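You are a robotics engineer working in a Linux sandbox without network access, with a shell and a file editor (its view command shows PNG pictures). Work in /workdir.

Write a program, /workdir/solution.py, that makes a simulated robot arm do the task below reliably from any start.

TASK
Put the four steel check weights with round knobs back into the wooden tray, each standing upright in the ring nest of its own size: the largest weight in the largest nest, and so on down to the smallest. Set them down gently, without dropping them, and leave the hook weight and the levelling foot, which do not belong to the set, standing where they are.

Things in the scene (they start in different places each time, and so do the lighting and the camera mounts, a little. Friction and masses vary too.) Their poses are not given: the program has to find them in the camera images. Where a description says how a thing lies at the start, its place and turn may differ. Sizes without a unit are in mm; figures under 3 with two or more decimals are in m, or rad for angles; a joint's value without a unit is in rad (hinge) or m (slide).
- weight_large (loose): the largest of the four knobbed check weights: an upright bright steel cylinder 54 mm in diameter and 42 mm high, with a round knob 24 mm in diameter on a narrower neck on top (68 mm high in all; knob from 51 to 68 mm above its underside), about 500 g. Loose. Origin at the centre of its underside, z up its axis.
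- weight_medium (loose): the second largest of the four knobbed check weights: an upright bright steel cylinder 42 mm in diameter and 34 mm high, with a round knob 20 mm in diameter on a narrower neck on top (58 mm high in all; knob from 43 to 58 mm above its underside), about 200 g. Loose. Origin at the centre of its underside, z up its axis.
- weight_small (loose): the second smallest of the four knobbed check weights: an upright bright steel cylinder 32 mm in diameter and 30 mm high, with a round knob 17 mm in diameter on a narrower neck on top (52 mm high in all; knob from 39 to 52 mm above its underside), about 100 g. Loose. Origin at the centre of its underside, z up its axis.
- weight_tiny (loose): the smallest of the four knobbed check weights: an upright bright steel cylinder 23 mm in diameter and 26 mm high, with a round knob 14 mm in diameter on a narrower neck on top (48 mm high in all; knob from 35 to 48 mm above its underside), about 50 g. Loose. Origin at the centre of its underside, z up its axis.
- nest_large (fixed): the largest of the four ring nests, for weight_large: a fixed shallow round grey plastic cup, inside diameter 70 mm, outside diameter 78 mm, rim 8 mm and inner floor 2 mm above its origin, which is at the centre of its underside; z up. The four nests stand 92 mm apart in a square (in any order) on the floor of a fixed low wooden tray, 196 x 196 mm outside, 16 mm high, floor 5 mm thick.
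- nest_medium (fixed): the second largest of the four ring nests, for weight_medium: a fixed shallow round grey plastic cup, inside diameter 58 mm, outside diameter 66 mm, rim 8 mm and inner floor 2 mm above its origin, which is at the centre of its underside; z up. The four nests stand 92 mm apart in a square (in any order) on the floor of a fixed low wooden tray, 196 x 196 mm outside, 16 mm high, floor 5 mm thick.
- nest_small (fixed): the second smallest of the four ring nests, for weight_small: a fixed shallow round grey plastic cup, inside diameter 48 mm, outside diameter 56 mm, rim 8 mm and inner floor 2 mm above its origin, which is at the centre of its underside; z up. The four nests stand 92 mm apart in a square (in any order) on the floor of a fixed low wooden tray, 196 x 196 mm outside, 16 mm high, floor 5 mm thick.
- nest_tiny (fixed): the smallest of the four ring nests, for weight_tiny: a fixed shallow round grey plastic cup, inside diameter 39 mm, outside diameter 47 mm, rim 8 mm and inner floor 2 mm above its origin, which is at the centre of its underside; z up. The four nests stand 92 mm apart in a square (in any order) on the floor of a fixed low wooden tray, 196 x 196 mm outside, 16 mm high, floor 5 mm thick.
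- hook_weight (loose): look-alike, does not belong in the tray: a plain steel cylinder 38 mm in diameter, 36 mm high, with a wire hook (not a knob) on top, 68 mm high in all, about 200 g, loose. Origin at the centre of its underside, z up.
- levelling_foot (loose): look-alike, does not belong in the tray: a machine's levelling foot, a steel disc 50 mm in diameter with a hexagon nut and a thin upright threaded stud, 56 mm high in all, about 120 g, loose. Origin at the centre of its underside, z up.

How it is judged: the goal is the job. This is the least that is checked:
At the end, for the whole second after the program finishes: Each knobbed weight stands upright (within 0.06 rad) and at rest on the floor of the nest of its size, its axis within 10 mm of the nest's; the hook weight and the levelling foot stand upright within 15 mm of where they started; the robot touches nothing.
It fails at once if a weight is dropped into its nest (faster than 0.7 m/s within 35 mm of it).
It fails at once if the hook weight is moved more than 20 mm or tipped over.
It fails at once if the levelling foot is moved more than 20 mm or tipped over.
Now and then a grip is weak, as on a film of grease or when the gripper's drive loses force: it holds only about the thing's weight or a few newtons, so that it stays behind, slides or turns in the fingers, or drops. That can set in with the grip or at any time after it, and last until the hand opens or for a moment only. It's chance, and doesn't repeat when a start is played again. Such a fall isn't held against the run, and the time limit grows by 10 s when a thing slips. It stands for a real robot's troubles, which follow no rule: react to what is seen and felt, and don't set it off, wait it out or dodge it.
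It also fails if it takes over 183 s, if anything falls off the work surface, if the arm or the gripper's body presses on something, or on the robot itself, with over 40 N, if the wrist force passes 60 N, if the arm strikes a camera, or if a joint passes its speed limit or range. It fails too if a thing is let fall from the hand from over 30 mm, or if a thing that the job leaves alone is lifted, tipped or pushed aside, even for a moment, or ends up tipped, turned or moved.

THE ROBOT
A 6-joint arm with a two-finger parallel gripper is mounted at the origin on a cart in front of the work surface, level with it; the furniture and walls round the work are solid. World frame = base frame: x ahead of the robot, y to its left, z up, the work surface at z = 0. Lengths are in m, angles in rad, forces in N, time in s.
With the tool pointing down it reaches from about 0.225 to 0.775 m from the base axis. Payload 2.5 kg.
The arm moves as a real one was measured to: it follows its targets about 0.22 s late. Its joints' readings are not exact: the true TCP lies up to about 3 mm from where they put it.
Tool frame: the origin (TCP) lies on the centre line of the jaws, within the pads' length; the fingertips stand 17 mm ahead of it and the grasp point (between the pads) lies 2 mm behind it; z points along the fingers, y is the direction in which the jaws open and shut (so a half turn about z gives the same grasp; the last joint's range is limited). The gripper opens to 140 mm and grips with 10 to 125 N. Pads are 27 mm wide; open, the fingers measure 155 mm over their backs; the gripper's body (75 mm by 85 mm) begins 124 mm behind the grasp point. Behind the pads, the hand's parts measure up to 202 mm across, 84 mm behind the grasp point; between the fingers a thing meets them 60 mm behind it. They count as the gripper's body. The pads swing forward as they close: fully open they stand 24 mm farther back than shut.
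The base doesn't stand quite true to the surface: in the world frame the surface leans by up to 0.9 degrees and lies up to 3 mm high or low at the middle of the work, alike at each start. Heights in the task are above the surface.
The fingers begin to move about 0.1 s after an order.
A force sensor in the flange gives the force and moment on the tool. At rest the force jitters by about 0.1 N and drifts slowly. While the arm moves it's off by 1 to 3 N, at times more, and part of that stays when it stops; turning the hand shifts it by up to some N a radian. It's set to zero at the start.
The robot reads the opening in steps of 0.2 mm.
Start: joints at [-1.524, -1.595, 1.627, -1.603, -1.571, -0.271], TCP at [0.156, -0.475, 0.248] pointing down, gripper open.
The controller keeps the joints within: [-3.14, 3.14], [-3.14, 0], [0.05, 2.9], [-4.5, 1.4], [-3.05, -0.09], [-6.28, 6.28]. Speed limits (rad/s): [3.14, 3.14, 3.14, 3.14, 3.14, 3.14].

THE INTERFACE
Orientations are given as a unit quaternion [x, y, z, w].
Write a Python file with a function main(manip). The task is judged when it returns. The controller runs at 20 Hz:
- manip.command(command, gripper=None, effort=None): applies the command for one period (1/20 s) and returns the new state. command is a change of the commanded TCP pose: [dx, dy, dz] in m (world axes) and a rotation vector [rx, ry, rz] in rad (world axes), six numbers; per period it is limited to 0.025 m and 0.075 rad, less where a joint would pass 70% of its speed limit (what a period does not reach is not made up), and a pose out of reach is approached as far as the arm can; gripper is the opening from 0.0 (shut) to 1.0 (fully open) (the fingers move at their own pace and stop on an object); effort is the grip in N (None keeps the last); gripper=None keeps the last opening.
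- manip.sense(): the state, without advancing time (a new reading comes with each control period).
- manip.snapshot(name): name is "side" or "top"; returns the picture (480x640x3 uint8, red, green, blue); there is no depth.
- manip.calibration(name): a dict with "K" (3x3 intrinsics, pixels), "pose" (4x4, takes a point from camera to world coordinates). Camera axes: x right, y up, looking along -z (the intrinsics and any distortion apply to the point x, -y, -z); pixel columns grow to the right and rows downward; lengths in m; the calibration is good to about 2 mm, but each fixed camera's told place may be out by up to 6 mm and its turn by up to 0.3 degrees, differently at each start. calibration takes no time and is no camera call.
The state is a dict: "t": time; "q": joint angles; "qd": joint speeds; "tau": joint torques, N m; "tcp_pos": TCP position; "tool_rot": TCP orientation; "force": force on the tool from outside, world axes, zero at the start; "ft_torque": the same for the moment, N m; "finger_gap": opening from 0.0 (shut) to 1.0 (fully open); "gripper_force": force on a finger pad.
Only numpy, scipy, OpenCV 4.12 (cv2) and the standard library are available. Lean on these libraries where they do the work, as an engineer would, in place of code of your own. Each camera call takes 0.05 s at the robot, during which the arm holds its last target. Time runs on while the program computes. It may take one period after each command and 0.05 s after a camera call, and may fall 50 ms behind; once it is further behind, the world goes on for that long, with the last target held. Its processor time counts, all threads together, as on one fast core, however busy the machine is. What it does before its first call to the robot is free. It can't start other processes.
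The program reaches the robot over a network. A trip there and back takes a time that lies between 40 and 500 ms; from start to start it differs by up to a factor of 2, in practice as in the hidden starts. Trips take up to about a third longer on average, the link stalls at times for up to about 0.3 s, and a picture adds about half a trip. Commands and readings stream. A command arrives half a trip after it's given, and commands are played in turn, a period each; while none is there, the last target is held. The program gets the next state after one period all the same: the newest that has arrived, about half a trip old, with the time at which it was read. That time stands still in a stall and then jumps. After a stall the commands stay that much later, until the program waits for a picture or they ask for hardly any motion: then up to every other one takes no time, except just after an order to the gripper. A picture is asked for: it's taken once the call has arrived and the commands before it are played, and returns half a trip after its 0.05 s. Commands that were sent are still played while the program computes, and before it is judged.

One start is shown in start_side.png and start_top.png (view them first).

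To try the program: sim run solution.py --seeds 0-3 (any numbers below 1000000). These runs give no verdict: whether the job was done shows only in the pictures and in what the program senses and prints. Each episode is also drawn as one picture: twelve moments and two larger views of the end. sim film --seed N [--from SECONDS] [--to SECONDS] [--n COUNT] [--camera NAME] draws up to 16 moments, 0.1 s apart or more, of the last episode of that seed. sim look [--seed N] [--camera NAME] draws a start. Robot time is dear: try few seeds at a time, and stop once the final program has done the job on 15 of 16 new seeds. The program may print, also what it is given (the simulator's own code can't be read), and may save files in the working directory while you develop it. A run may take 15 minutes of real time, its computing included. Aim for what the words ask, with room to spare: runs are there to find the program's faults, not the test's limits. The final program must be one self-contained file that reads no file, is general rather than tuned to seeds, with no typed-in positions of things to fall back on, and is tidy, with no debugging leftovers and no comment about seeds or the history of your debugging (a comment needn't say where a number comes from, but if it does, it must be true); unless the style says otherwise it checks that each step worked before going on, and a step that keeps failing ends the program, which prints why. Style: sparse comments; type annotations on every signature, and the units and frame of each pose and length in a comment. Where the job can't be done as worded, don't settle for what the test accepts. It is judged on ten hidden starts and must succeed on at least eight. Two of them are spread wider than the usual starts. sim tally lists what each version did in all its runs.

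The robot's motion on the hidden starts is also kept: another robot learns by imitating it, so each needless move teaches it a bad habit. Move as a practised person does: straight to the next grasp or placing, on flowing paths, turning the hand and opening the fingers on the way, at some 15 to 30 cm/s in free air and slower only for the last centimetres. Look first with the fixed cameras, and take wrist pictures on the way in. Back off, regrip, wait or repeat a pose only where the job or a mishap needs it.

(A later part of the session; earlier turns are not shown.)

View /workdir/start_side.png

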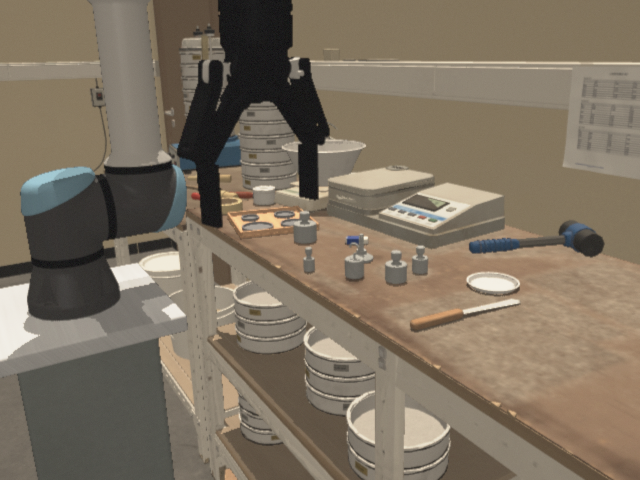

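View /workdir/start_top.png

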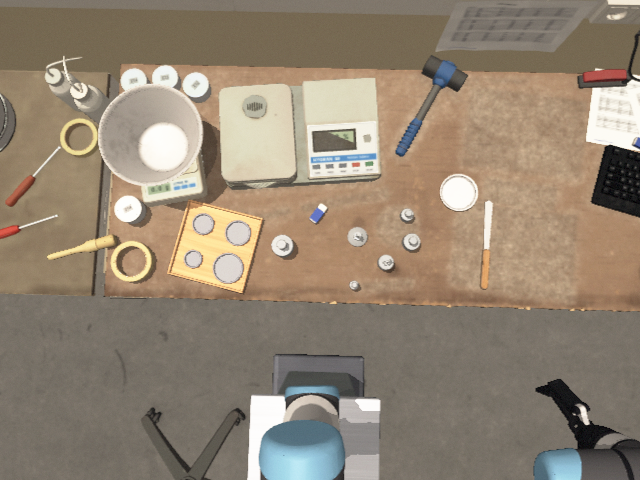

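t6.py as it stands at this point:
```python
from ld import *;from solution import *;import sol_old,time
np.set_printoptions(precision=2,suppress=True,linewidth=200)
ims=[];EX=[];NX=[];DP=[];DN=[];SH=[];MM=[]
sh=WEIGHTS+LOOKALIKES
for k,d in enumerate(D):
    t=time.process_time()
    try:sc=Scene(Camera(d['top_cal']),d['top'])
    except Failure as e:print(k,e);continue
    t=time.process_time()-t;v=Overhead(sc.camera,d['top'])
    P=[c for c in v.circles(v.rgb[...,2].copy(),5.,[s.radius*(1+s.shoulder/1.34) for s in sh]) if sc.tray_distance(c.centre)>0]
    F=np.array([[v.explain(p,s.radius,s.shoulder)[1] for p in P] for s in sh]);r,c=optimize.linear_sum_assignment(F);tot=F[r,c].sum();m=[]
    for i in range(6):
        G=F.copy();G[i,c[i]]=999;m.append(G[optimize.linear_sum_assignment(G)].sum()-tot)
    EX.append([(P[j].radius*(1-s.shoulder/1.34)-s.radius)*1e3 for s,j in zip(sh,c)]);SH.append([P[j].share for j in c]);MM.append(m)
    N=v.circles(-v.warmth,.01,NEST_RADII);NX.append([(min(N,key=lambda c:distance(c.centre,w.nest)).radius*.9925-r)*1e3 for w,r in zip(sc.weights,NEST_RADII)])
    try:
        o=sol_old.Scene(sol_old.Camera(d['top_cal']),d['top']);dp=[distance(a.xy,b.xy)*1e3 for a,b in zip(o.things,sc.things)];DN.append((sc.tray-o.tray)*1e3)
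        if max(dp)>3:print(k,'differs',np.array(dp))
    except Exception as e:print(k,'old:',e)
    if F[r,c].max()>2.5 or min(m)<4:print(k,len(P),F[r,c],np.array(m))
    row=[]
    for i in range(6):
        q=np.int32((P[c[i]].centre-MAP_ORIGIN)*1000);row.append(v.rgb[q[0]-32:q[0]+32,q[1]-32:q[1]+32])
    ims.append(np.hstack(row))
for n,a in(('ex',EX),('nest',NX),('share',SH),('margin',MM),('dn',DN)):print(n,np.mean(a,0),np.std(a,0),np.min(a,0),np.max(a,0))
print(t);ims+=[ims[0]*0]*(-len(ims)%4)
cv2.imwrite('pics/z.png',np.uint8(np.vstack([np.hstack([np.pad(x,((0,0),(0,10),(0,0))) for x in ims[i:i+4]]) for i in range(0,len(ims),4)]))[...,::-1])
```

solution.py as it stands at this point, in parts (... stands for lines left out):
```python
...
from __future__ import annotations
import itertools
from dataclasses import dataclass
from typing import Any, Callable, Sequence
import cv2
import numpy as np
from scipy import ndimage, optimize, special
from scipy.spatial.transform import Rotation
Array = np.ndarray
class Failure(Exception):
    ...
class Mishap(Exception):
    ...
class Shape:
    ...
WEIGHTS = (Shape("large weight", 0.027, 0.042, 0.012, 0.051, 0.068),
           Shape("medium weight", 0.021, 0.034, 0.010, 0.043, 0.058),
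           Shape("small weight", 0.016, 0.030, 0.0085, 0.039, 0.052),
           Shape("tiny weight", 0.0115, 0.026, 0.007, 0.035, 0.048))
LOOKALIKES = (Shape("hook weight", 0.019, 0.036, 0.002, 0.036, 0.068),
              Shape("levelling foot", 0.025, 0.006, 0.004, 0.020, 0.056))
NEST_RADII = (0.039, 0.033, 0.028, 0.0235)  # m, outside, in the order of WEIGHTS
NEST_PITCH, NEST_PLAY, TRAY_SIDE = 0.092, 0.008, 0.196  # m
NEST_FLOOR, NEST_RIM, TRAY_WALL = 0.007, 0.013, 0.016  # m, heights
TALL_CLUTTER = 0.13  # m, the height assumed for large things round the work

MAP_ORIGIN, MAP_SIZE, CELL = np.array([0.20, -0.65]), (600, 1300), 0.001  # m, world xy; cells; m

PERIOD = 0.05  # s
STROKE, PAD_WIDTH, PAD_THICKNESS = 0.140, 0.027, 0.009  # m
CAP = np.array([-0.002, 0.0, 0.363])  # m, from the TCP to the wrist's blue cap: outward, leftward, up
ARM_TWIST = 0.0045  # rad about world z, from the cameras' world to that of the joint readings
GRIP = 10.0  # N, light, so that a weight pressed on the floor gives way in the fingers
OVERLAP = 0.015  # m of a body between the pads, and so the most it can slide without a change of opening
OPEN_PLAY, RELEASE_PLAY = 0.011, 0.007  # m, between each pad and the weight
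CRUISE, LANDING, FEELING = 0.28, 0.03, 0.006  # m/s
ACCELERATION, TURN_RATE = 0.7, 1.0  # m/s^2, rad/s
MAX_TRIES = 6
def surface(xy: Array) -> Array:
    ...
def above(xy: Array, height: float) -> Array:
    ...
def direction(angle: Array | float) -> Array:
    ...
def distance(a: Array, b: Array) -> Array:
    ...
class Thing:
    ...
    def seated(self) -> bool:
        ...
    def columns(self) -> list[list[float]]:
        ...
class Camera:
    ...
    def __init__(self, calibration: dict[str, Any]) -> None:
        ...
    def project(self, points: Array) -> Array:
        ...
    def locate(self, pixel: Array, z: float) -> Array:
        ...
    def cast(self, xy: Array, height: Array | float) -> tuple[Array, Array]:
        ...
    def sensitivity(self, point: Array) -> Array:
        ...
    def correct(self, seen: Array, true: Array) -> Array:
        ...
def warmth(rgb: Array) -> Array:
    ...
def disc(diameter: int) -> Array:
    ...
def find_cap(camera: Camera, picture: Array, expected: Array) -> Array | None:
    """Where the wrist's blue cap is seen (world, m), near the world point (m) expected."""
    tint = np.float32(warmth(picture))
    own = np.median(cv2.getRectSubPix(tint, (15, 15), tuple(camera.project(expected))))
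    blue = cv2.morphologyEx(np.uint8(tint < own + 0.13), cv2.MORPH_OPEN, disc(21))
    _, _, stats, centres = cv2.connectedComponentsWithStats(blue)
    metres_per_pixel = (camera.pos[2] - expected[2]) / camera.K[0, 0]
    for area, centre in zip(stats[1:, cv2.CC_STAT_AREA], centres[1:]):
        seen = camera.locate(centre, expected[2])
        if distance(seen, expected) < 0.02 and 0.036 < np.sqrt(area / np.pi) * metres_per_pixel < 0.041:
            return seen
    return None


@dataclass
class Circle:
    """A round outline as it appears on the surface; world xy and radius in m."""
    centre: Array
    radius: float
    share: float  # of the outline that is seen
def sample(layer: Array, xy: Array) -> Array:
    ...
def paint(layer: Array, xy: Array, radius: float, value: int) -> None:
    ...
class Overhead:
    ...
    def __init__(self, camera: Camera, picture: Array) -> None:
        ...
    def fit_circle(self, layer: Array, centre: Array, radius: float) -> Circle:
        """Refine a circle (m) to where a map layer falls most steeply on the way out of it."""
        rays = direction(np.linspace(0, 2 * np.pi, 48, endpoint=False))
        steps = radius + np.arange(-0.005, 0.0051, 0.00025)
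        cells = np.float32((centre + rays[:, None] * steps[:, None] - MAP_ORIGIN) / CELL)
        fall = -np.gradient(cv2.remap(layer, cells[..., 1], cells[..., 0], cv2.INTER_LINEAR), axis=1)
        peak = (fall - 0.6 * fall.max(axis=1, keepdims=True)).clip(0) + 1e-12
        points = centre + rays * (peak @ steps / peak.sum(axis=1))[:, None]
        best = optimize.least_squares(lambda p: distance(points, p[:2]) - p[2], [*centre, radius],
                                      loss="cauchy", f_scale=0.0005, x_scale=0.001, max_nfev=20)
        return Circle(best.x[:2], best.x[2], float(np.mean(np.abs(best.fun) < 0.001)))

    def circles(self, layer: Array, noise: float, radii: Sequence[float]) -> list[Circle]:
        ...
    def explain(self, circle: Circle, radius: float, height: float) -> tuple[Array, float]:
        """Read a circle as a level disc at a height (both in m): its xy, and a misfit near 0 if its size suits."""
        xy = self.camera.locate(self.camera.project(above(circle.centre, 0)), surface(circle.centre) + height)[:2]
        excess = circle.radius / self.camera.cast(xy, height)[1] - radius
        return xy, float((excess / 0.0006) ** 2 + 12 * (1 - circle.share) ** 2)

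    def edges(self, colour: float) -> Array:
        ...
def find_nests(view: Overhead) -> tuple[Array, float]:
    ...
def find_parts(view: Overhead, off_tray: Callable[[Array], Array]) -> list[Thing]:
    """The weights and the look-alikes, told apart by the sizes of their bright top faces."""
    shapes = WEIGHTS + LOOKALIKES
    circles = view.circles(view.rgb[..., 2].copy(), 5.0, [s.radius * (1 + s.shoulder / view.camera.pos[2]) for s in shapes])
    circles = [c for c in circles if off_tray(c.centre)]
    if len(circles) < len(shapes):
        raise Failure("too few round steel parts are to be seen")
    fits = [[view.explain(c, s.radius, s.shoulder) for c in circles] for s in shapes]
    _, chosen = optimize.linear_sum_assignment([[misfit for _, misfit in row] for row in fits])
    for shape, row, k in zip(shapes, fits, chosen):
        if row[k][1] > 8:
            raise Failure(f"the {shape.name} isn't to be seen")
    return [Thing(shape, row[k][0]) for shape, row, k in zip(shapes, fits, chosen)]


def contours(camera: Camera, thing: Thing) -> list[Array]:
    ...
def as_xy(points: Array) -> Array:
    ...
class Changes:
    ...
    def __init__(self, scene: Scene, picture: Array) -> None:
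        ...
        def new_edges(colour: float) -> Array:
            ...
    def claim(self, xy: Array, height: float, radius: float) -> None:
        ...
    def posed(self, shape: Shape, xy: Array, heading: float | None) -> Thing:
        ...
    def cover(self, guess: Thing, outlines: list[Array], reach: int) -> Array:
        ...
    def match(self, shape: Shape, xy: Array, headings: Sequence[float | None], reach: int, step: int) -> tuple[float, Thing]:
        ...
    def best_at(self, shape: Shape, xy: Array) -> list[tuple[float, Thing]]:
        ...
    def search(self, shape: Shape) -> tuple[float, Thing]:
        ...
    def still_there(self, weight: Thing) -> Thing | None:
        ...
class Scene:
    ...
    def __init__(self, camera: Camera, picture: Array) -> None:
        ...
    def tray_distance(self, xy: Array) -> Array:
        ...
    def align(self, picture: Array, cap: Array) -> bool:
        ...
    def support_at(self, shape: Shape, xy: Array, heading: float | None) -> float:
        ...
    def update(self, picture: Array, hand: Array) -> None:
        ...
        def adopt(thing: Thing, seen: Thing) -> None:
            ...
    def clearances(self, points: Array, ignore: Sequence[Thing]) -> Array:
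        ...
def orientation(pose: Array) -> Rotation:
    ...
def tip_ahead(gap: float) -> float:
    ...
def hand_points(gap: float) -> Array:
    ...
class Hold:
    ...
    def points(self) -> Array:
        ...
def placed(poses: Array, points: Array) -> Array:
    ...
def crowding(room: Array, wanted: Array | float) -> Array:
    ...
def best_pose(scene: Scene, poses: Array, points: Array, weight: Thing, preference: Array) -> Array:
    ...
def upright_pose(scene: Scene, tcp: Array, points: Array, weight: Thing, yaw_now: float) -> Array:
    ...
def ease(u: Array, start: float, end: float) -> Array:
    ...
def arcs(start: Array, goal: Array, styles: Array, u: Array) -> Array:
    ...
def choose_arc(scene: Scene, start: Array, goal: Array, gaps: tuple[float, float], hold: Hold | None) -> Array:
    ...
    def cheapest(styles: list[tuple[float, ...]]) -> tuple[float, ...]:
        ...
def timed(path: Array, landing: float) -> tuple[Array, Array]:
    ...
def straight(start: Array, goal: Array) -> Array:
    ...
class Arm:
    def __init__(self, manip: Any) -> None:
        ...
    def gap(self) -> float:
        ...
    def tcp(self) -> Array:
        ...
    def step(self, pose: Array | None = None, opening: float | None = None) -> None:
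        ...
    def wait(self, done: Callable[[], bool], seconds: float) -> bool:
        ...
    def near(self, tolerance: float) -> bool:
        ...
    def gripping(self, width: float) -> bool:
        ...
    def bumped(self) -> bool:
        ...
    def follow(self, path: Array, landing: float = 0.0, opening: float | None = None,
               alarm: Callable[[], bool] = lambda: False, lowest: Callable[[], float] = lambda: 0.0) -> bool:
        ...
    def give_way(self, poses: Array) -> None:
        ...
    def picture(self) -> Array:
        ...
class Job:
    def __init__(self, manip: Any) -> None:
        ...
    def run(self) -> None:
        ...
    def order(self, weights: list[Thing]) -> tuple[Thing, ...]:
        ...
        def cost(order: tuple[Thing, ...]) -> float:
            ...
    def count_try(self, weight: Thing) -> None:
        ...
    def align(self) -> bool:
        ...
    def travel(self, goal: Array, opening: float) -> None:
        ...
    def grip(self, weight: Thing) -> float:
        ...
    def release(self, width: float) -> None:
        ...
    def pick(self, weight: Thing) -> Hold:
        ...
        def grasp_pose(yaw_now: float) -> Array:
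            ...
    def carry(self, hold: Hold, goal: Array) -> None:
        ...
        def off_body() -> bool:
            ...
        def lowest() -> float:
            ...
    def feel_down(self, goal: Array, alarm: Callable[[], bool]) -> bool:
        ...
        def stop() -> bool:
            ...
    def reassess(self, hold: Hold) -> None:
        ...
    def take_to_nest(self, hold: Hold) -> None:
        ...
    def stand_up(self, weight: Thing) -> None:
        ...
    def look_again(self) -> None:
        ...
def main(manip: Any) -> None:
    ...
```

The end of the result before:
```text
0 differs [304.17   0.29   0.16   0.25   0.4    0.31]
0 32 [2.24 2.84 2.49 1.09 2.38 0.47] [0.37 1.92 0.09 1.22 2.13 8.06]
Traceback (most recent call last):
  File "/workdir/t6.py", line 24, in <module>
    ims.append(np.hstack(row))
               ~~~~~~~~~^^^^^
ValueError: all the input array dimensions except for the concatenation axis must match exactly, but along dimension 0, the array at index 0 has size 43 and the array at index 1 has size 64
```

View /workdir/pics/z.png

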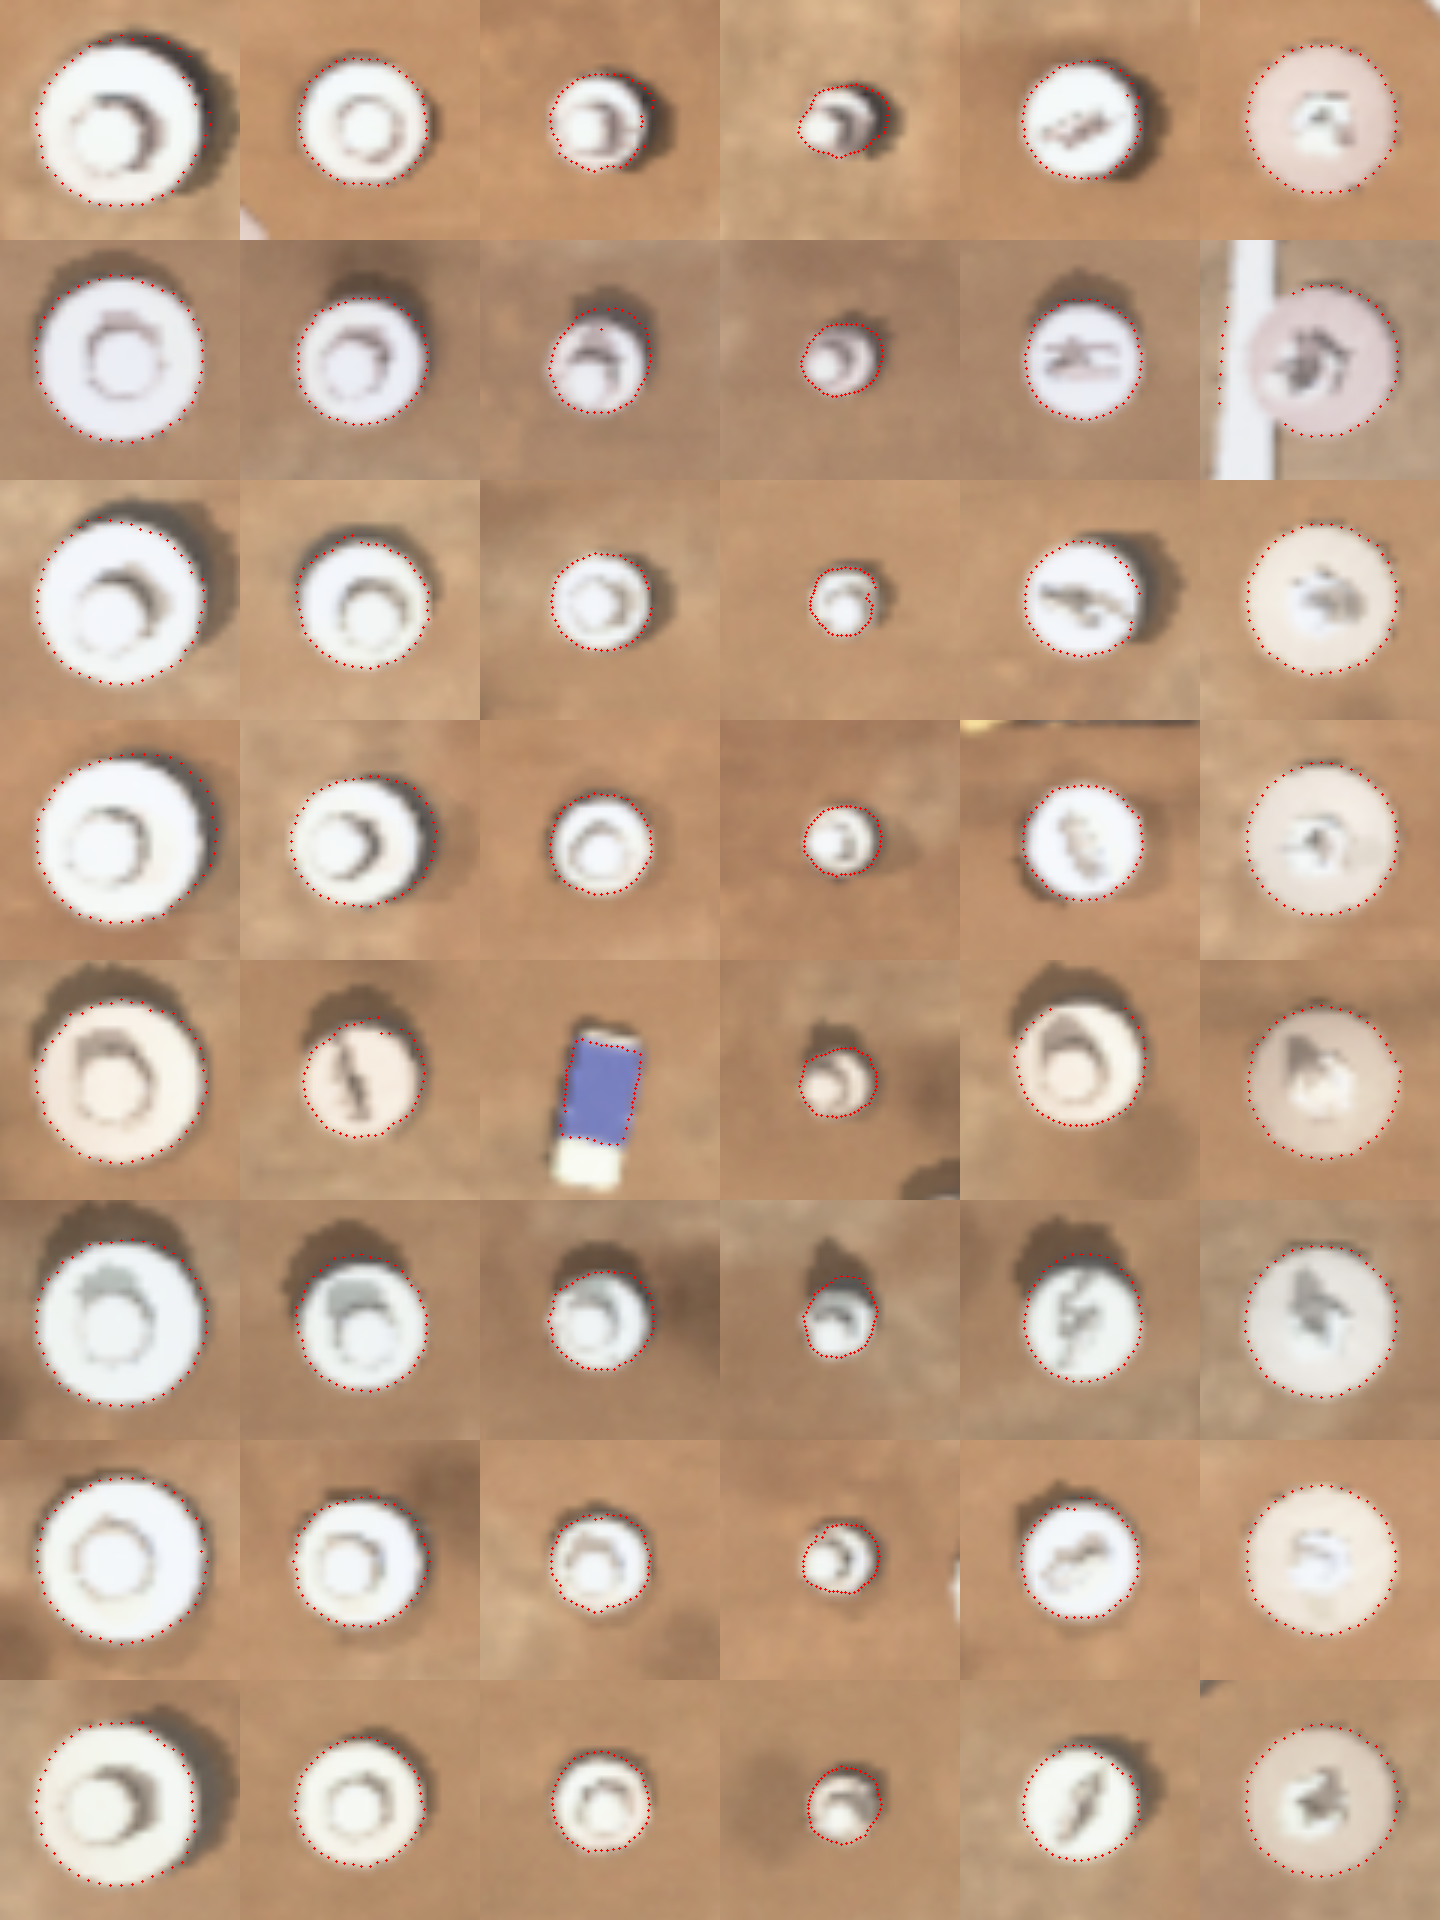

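```bash
cd /workdir; python3 - <<'E'
s=open('solution.py').read()
def rep(a,b,n=1):
    global s
    assert s.count(a)==n,(s.count(a),a);s=s.replace(a,b)
rep("    share: float  # of the outline that is seen","    flaw: float  # 0 for a whole circle with wood all round it")
rep("""        return Circle(best.x[:2], best.x[2], float(np.mean(np.abs(best.fun) < 0.001)))
""","""        off_circle = np.mean(np.abs(best.fun) > 0.001)
        off_wood = np.mean(sample(self.grey, best.x[:2] + rays * (best.x[2] + 0.009)))
        return Circle(best.x[:2], best.x[2], float(off_circle ** 2 + off_wood ** 2))
""")
rep("12 * (1 - circle.share) ** 2","16 * circle.flaw")
rep("view.explain(c, s.radius, s.shoulder)","view.explain(c, s.radius - RIM_ROUNDING, s.shoulder)")
rep("TALL_CLUTTER =","RIM_ROUNDING = 0.0008  # m, by which a bright top face looks smaller in radius than its body\nTALL_CLUTTER =")
rep("[:40]:","[:60]:")
open('solution.py','w').write(s)
E
sed -i 's/v.explain(p,s.radius,/v.explain(p,s.radius-RIM_ROUNDING,/; s/P\[j\].share/P[j].flaw/; s/row.append(v.rgb\[q\[0\]-32:q\[0\]+32,q\[1\]-32:q\[1\]+32\])/row.append(cv2.getRectSubPix(v.rgb,(64,64),(float(q[1]),float(q[0]))))/' t6.py; python3 t6.py
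```

View /workdir/pics/z.png

```text
0 45 [0.08 0.15 0.06 0.52 0.04 0.42] [12.8  19.4   4.7   0.96 20.24 15.8 ]
1 43 [0.02 0.09 0.25 0.6  0.   0.47] [9.55 9.37 6.14 2.02 8.48 4.84]
2 43 [0.13 0.09 1.18 0.68 0.25 0.24] [ 6.33  6.87  8.71  2.17  9.19 18.21]
3 40 [0.01 0.11 0.46 0.16 0.11 0.74] [13.84 11.79  7.65  2.4  15.06  5.07]
4 42 [0.01 0.11 0.   0.25 0.   0.45] [17.3  18.88  9.96  2.48 20.05  9.8 ]
5 44 [0.15 0.18 0.14 0.7  0.05 0.12] [10.97 13.78 10.42  2.14 14.54 17.44]
6 42 [0.01 0.01 0.02 0.11 0.2  3.73] [ 9.95 17.16  9.08  3.56 17.16 14.64]
7 44 [0.15 0.2  0.18 0.14 0.01 0.49] [14.85 14.19 10.76  2.36 11.38 14.56]
8 40 [0.   0.02 0.02 0.02 0.05 0.55] [ 9.72 18.18 11.6   3.84 19.04 19.53]
9 44 [0.08 0.03 0.04 0.1  0.4  0.75] [ 9.73 17.24 11.98  2.05 18.3  13.82]
10 45 [0.13 0.   0.07 1.   0.   0.4 ] [10.03 10.4   7.65  1.35  6.56 14.94]
11 48 [0.06 0.17 0.21 1.   0.25 0.91] [ 3.84  8.39  6.41  3.02  8.02 15.09]
12 42 [0.03 0.13 0.15 0.24 0.2  0.88] [17.18 17.76 10.8   3.8  19.63  9.38]
13 38 [0.03 0.02 0.01 0.16 0.29 0.56] [ 7.6  11.81 10.13  2.38 15.41 10.94]
14 44 [0.09 0.02 0.12 0.45 0.03 0.52] [ 9.76 17.39  8.7   2.06 21.19 13.83]
15 38 [0.04 0.13 0.1  3.11 0.08 0.6 ] [10.77 19.74  9.08  0.   21.35 16.94]
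16 36 [0.26 0.28 0.05 0.01 0.15 0.58] [17.52 17.56 14.72  3.09 20.16 11.91]
17 43 [0.05 0.01 0.12 0.35 0.14 0.41] [ 7.88 15.9  10.84  1.92 14.87 20.7 ]
18 41 [0.25 0.1  0.03 1.42 0.01 0.26] [ 3.42 12.79  7.75  2.28 14.78 10.98]
19 41 [0.1  0.11 0.11 0.54 0.   0.48] [ 9.24 13.99  7.4   2.19 10.1  20.75]
20 51 [0.29 0.12 1.38 0.92 0.49 2.04] [8.08 9.58 3.53 1.46 6.45 7.98]
22 43 [0.21 0.04 0.4  0.04 0.37 0.9 ] [ 9.23 13.97 10.81  3.46 13.64 10.98]
23 42 [0.16 0.23 0.06 1.1  0.36 0.71] [11.34  9.1  11.76  2.96 20.25  9.85]
24 38 [0.03 0.03 0.03 1.88 0.13 0.85] [ 5.04 10.69 10.92  0.34  6.29 11.93]
25 old: the medium weight isn't to be seen
25 38 [0.13 0.08 0.12 0.66 0.09 0.23] [12.31 12.75 10.84  2.28 18.78 17.84]
26 43 [0.01 0.13 0.01 0.   0.   0.53] [ 8.5  19.78 11.6   3.23 11.44 14.58]
27 42 [0.03 0.02 0.14 0.12 0.15 0.5 ] [13.36 18.53  5.97  3.48 13.64  9.67]
28 50 [0.21 0.07 0.02 0.38 0.   0.42] [ 9.1  13.22  8.93  2.33 12.75 11.39]
29 41 [0.09 0.14 0.09 0.45 0.   0.23] [ 9.07 17.88  8.5   2.21 12.51 16.78]
30 49 [0.   0.1  0.02 1.03 0.02 0.98] [9.62 9.71 7.68 1.2  8.46 9.17]
31 42 [0.02 0.02 0.26 0.16 0.09 0.27] [11.62 18.19  6.21  2.42 13.82 18.94]
32 41 [0.03 0.   0.   1.54 0.03 0.52] [ 6.56 12.28 12.91  2.39  9.15 15.51]
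33 41 [0.32 0.05 0.03 0.13 0.04 0.64] [11.07  9.7   9.96  2.09  8.21 21.39]
35 44 [0.11 0.08 0.93 0.1  0.02 1.33] [ 8.4   4.63 11.85  3.31 12.6  10.03]
36 45 [0.33 0.11 0.07 0.5  0.05 0.64] [ 8.44 11.64  7.45  1.46 11.83 19.44]
37 38 [0.18 0.01 0.   0.07 0.01 0.59] [15.08 21.42  9.84  2.6  21.42 14.5 ]
38 44 [0.01 0.02 0.01 0.26 0.07 0.41] [12.86 17.97 10.9   1.57 13.96 17.35]
39 49 [0.01 0.04 0.11 0.21 0.22 0.4 ] [ 7.74 15.62  8.97  2.34 15.33 16.37]
40 43 [0.22 0.08 0.09 0.32 0.12 0.3 ] [ 9.91 17.55  9.99  1.75 21.08 10.33]
41 49 [0.23 0.16 0.52 0.17 0.1  1.14] [21.71  9.36  7.44  1.76 15.12 10.67]
42 44 [0.15 0.03 0.05 0.25 0.34 0.66] [ 7.68 18.26  8.77  3.39 15.15  9.56]
43 41 [0.03 0.   0.03 2.05 0.05 0.21] [28.29 16.78  9.81  0.53 11.43 19.24]
44 46 [0.03 0.01 0.06 0.04 0.43 0.75] [ 8.63 17.73  8.98  1.41 11.52 27.51]
45 41 [0.09 0.   0.15 1.74 0.16 0.66] [ 6.58 17.46  7.45  0.39  9.14  9.14]
46 39 [0.1  0.12 0.05 0.15 0.   0.52] [ 8.76 14.74  9.76  3.93 19.08 17.08]
47 42 [0.42 0.5  0.47 1.18 0.15 1.07] [ 8.29 11.86  9.73  3.87 18.38  6.94]
48 43 [0.01 0.03 0.01 0.2  0.   0.46] [10.51 11.47  9.04  1.25 21.09 17.62]
49 44 [0.07 0.02 0.03 0.6  0.   0.58] [15.53 16.95 11.74  3.27 21.07 11.26]
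50 45 [0.1  0.06 0.57 0.02 0.25 0.35] [15.02 15.26  7.53  3.79 14.82 10.33]
51 45 [0.06 0.01 0.   0.35 0.21 0.74] [ 6.95 12.94  9.81  3.45 15.43  3.56]
52 differs [  0.67   1.35   0.77 377.48   1.62   0.51]
52 41 [0.05 0.01 0.12 3.34 0.16 0.65] [ 6.3  11.98 11.04  0.69  5.38  7.44]
53 38 [0.01 0.   0.07 0.3  0.04 0.8 ] [ 9.31 13.28  7.06  3.65 18.13 13.2 ]
54 36 [0.21 0.2  0.02 0.63 0.05 0.52] [ 8.85 18.43  9.67  2.44 19.9  19.85]
55 45 [0.14 0.42 0.16 0.2  0.2  0.74] [ 9.15 17.62 10.39  3.33 11.96 11.86]
56 47 [0.04 0.07 0.18 0.41 0.03 1.42] [ 9.57 15.83  9.29  1.45 10.2  21.  ]
57 44 [0.25 0.08 0.1  0.35 0.32 1.21] [ 8.66  9.33  8.62  2.6  19.64 10.74]
58 differs [  0.45   0.48   0.44 273.95   0.76   0.48]
58 45 [0.04 0.11 0.   2.72 0.02 0.68] [13.35 15.41  9.27  0.84 18.63  8.26]
59 46 [0.25 0.23 0.15 1.18 0.12 0.68] [ 6.87  6.01  4.69  2.26 10.61 11.44]
60 44 [0.01 0.07 0.24 1.85 0.1  0.46] [11.46 14.96  9.9   2.27 17.23 19.54]
61 43 [0.05 0.13 0.04 0.01 0.08 0.4 ] [11.35 14.6  11.38  2.55  7.43 11.52]
62 38 [0.1  0.01 0.1  0.28 0.01 0.42] [ 5.62 12.86  5.36  1.9  16.55 10.24]
63 44 [0.06 0.06 0.18 0.81 0.02 0.33] [14.99 13.4   7.8   3.77 14.36 10.  ]
65 43 [0.01 0.   0.03 0.47 0.13 0.56] [ 5.85 14.45  6.28  2.22 16.33 10.89]
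66 43 [0.08 0.01 0.5  0.36 0.37 0.7 ] [12.33 17.61  8.25  3.07 12.89 13.86]
67 46 [0.28 0.09 0.08 0.03 0.11 0.86] [11.24 14.2   8.83  2.27 13.59 18.4 ]
68 old: the large weight isn't to be seen
68 44 [0.01 0.08 0.04 1.52 0.01 0.5 ] [ 9.12 10.86 10.24  1.2  12.98 18.91]
69 38 [0.22 0.05 0.36 0.52 0.15 1.02] [10.54 15.   10.74  3.24  9.19 10.1 ]
70 42 [0.03 0.01 0.13 0.18 0.   0.71] [13.88 16.49 10.38  1.48 10.77 14.68]
71 42 [0.06 0.04 0.   1.15 0.01 0.42] [ 9.54 16.77 12.13  0.97 14.64  9.29]
ex [-0.79 -0.8  -0.77 -0.86 -0.7  -0.36] [0.15 0.14 0.18 0.27 0.16 0.15] [-1.08 -1.11 -1.2  -1.49 -0.98 -1.16] [-0.48 -0.47 -0.23 -0.15 -0.39  0.05]
nest [-0.54 -0.57 -0.6  -0.59] [0.21 0.21 0.2  0.19] [-1.05 -1.08 -1.03 -1.06] [ 0.1  -0.01 -0.06 -0.15]
share [0.   0.   0.   0.03 0.   0.  ] [0.   0.   0.01 0.04 0.   0.02] [0. 0. 0. 0. 0. 0.] [0.02 0.02 0.06 0.18 0.02 0.21]
margin [10.56 14.31  9.14  2.39 14.29 13.6 ] [3.94 3.64 2.12 1.04 4.45 4.63] [3.42 4.63 3.53 0.   5.38 3.56] [28.29 21.42 14.72  4.58 21.42 27.51]
dn [-0.03  0.05] [0.06 0.07] [-0.16 -0.1 ] [0.1  0.31]
0.31880148899999483
```

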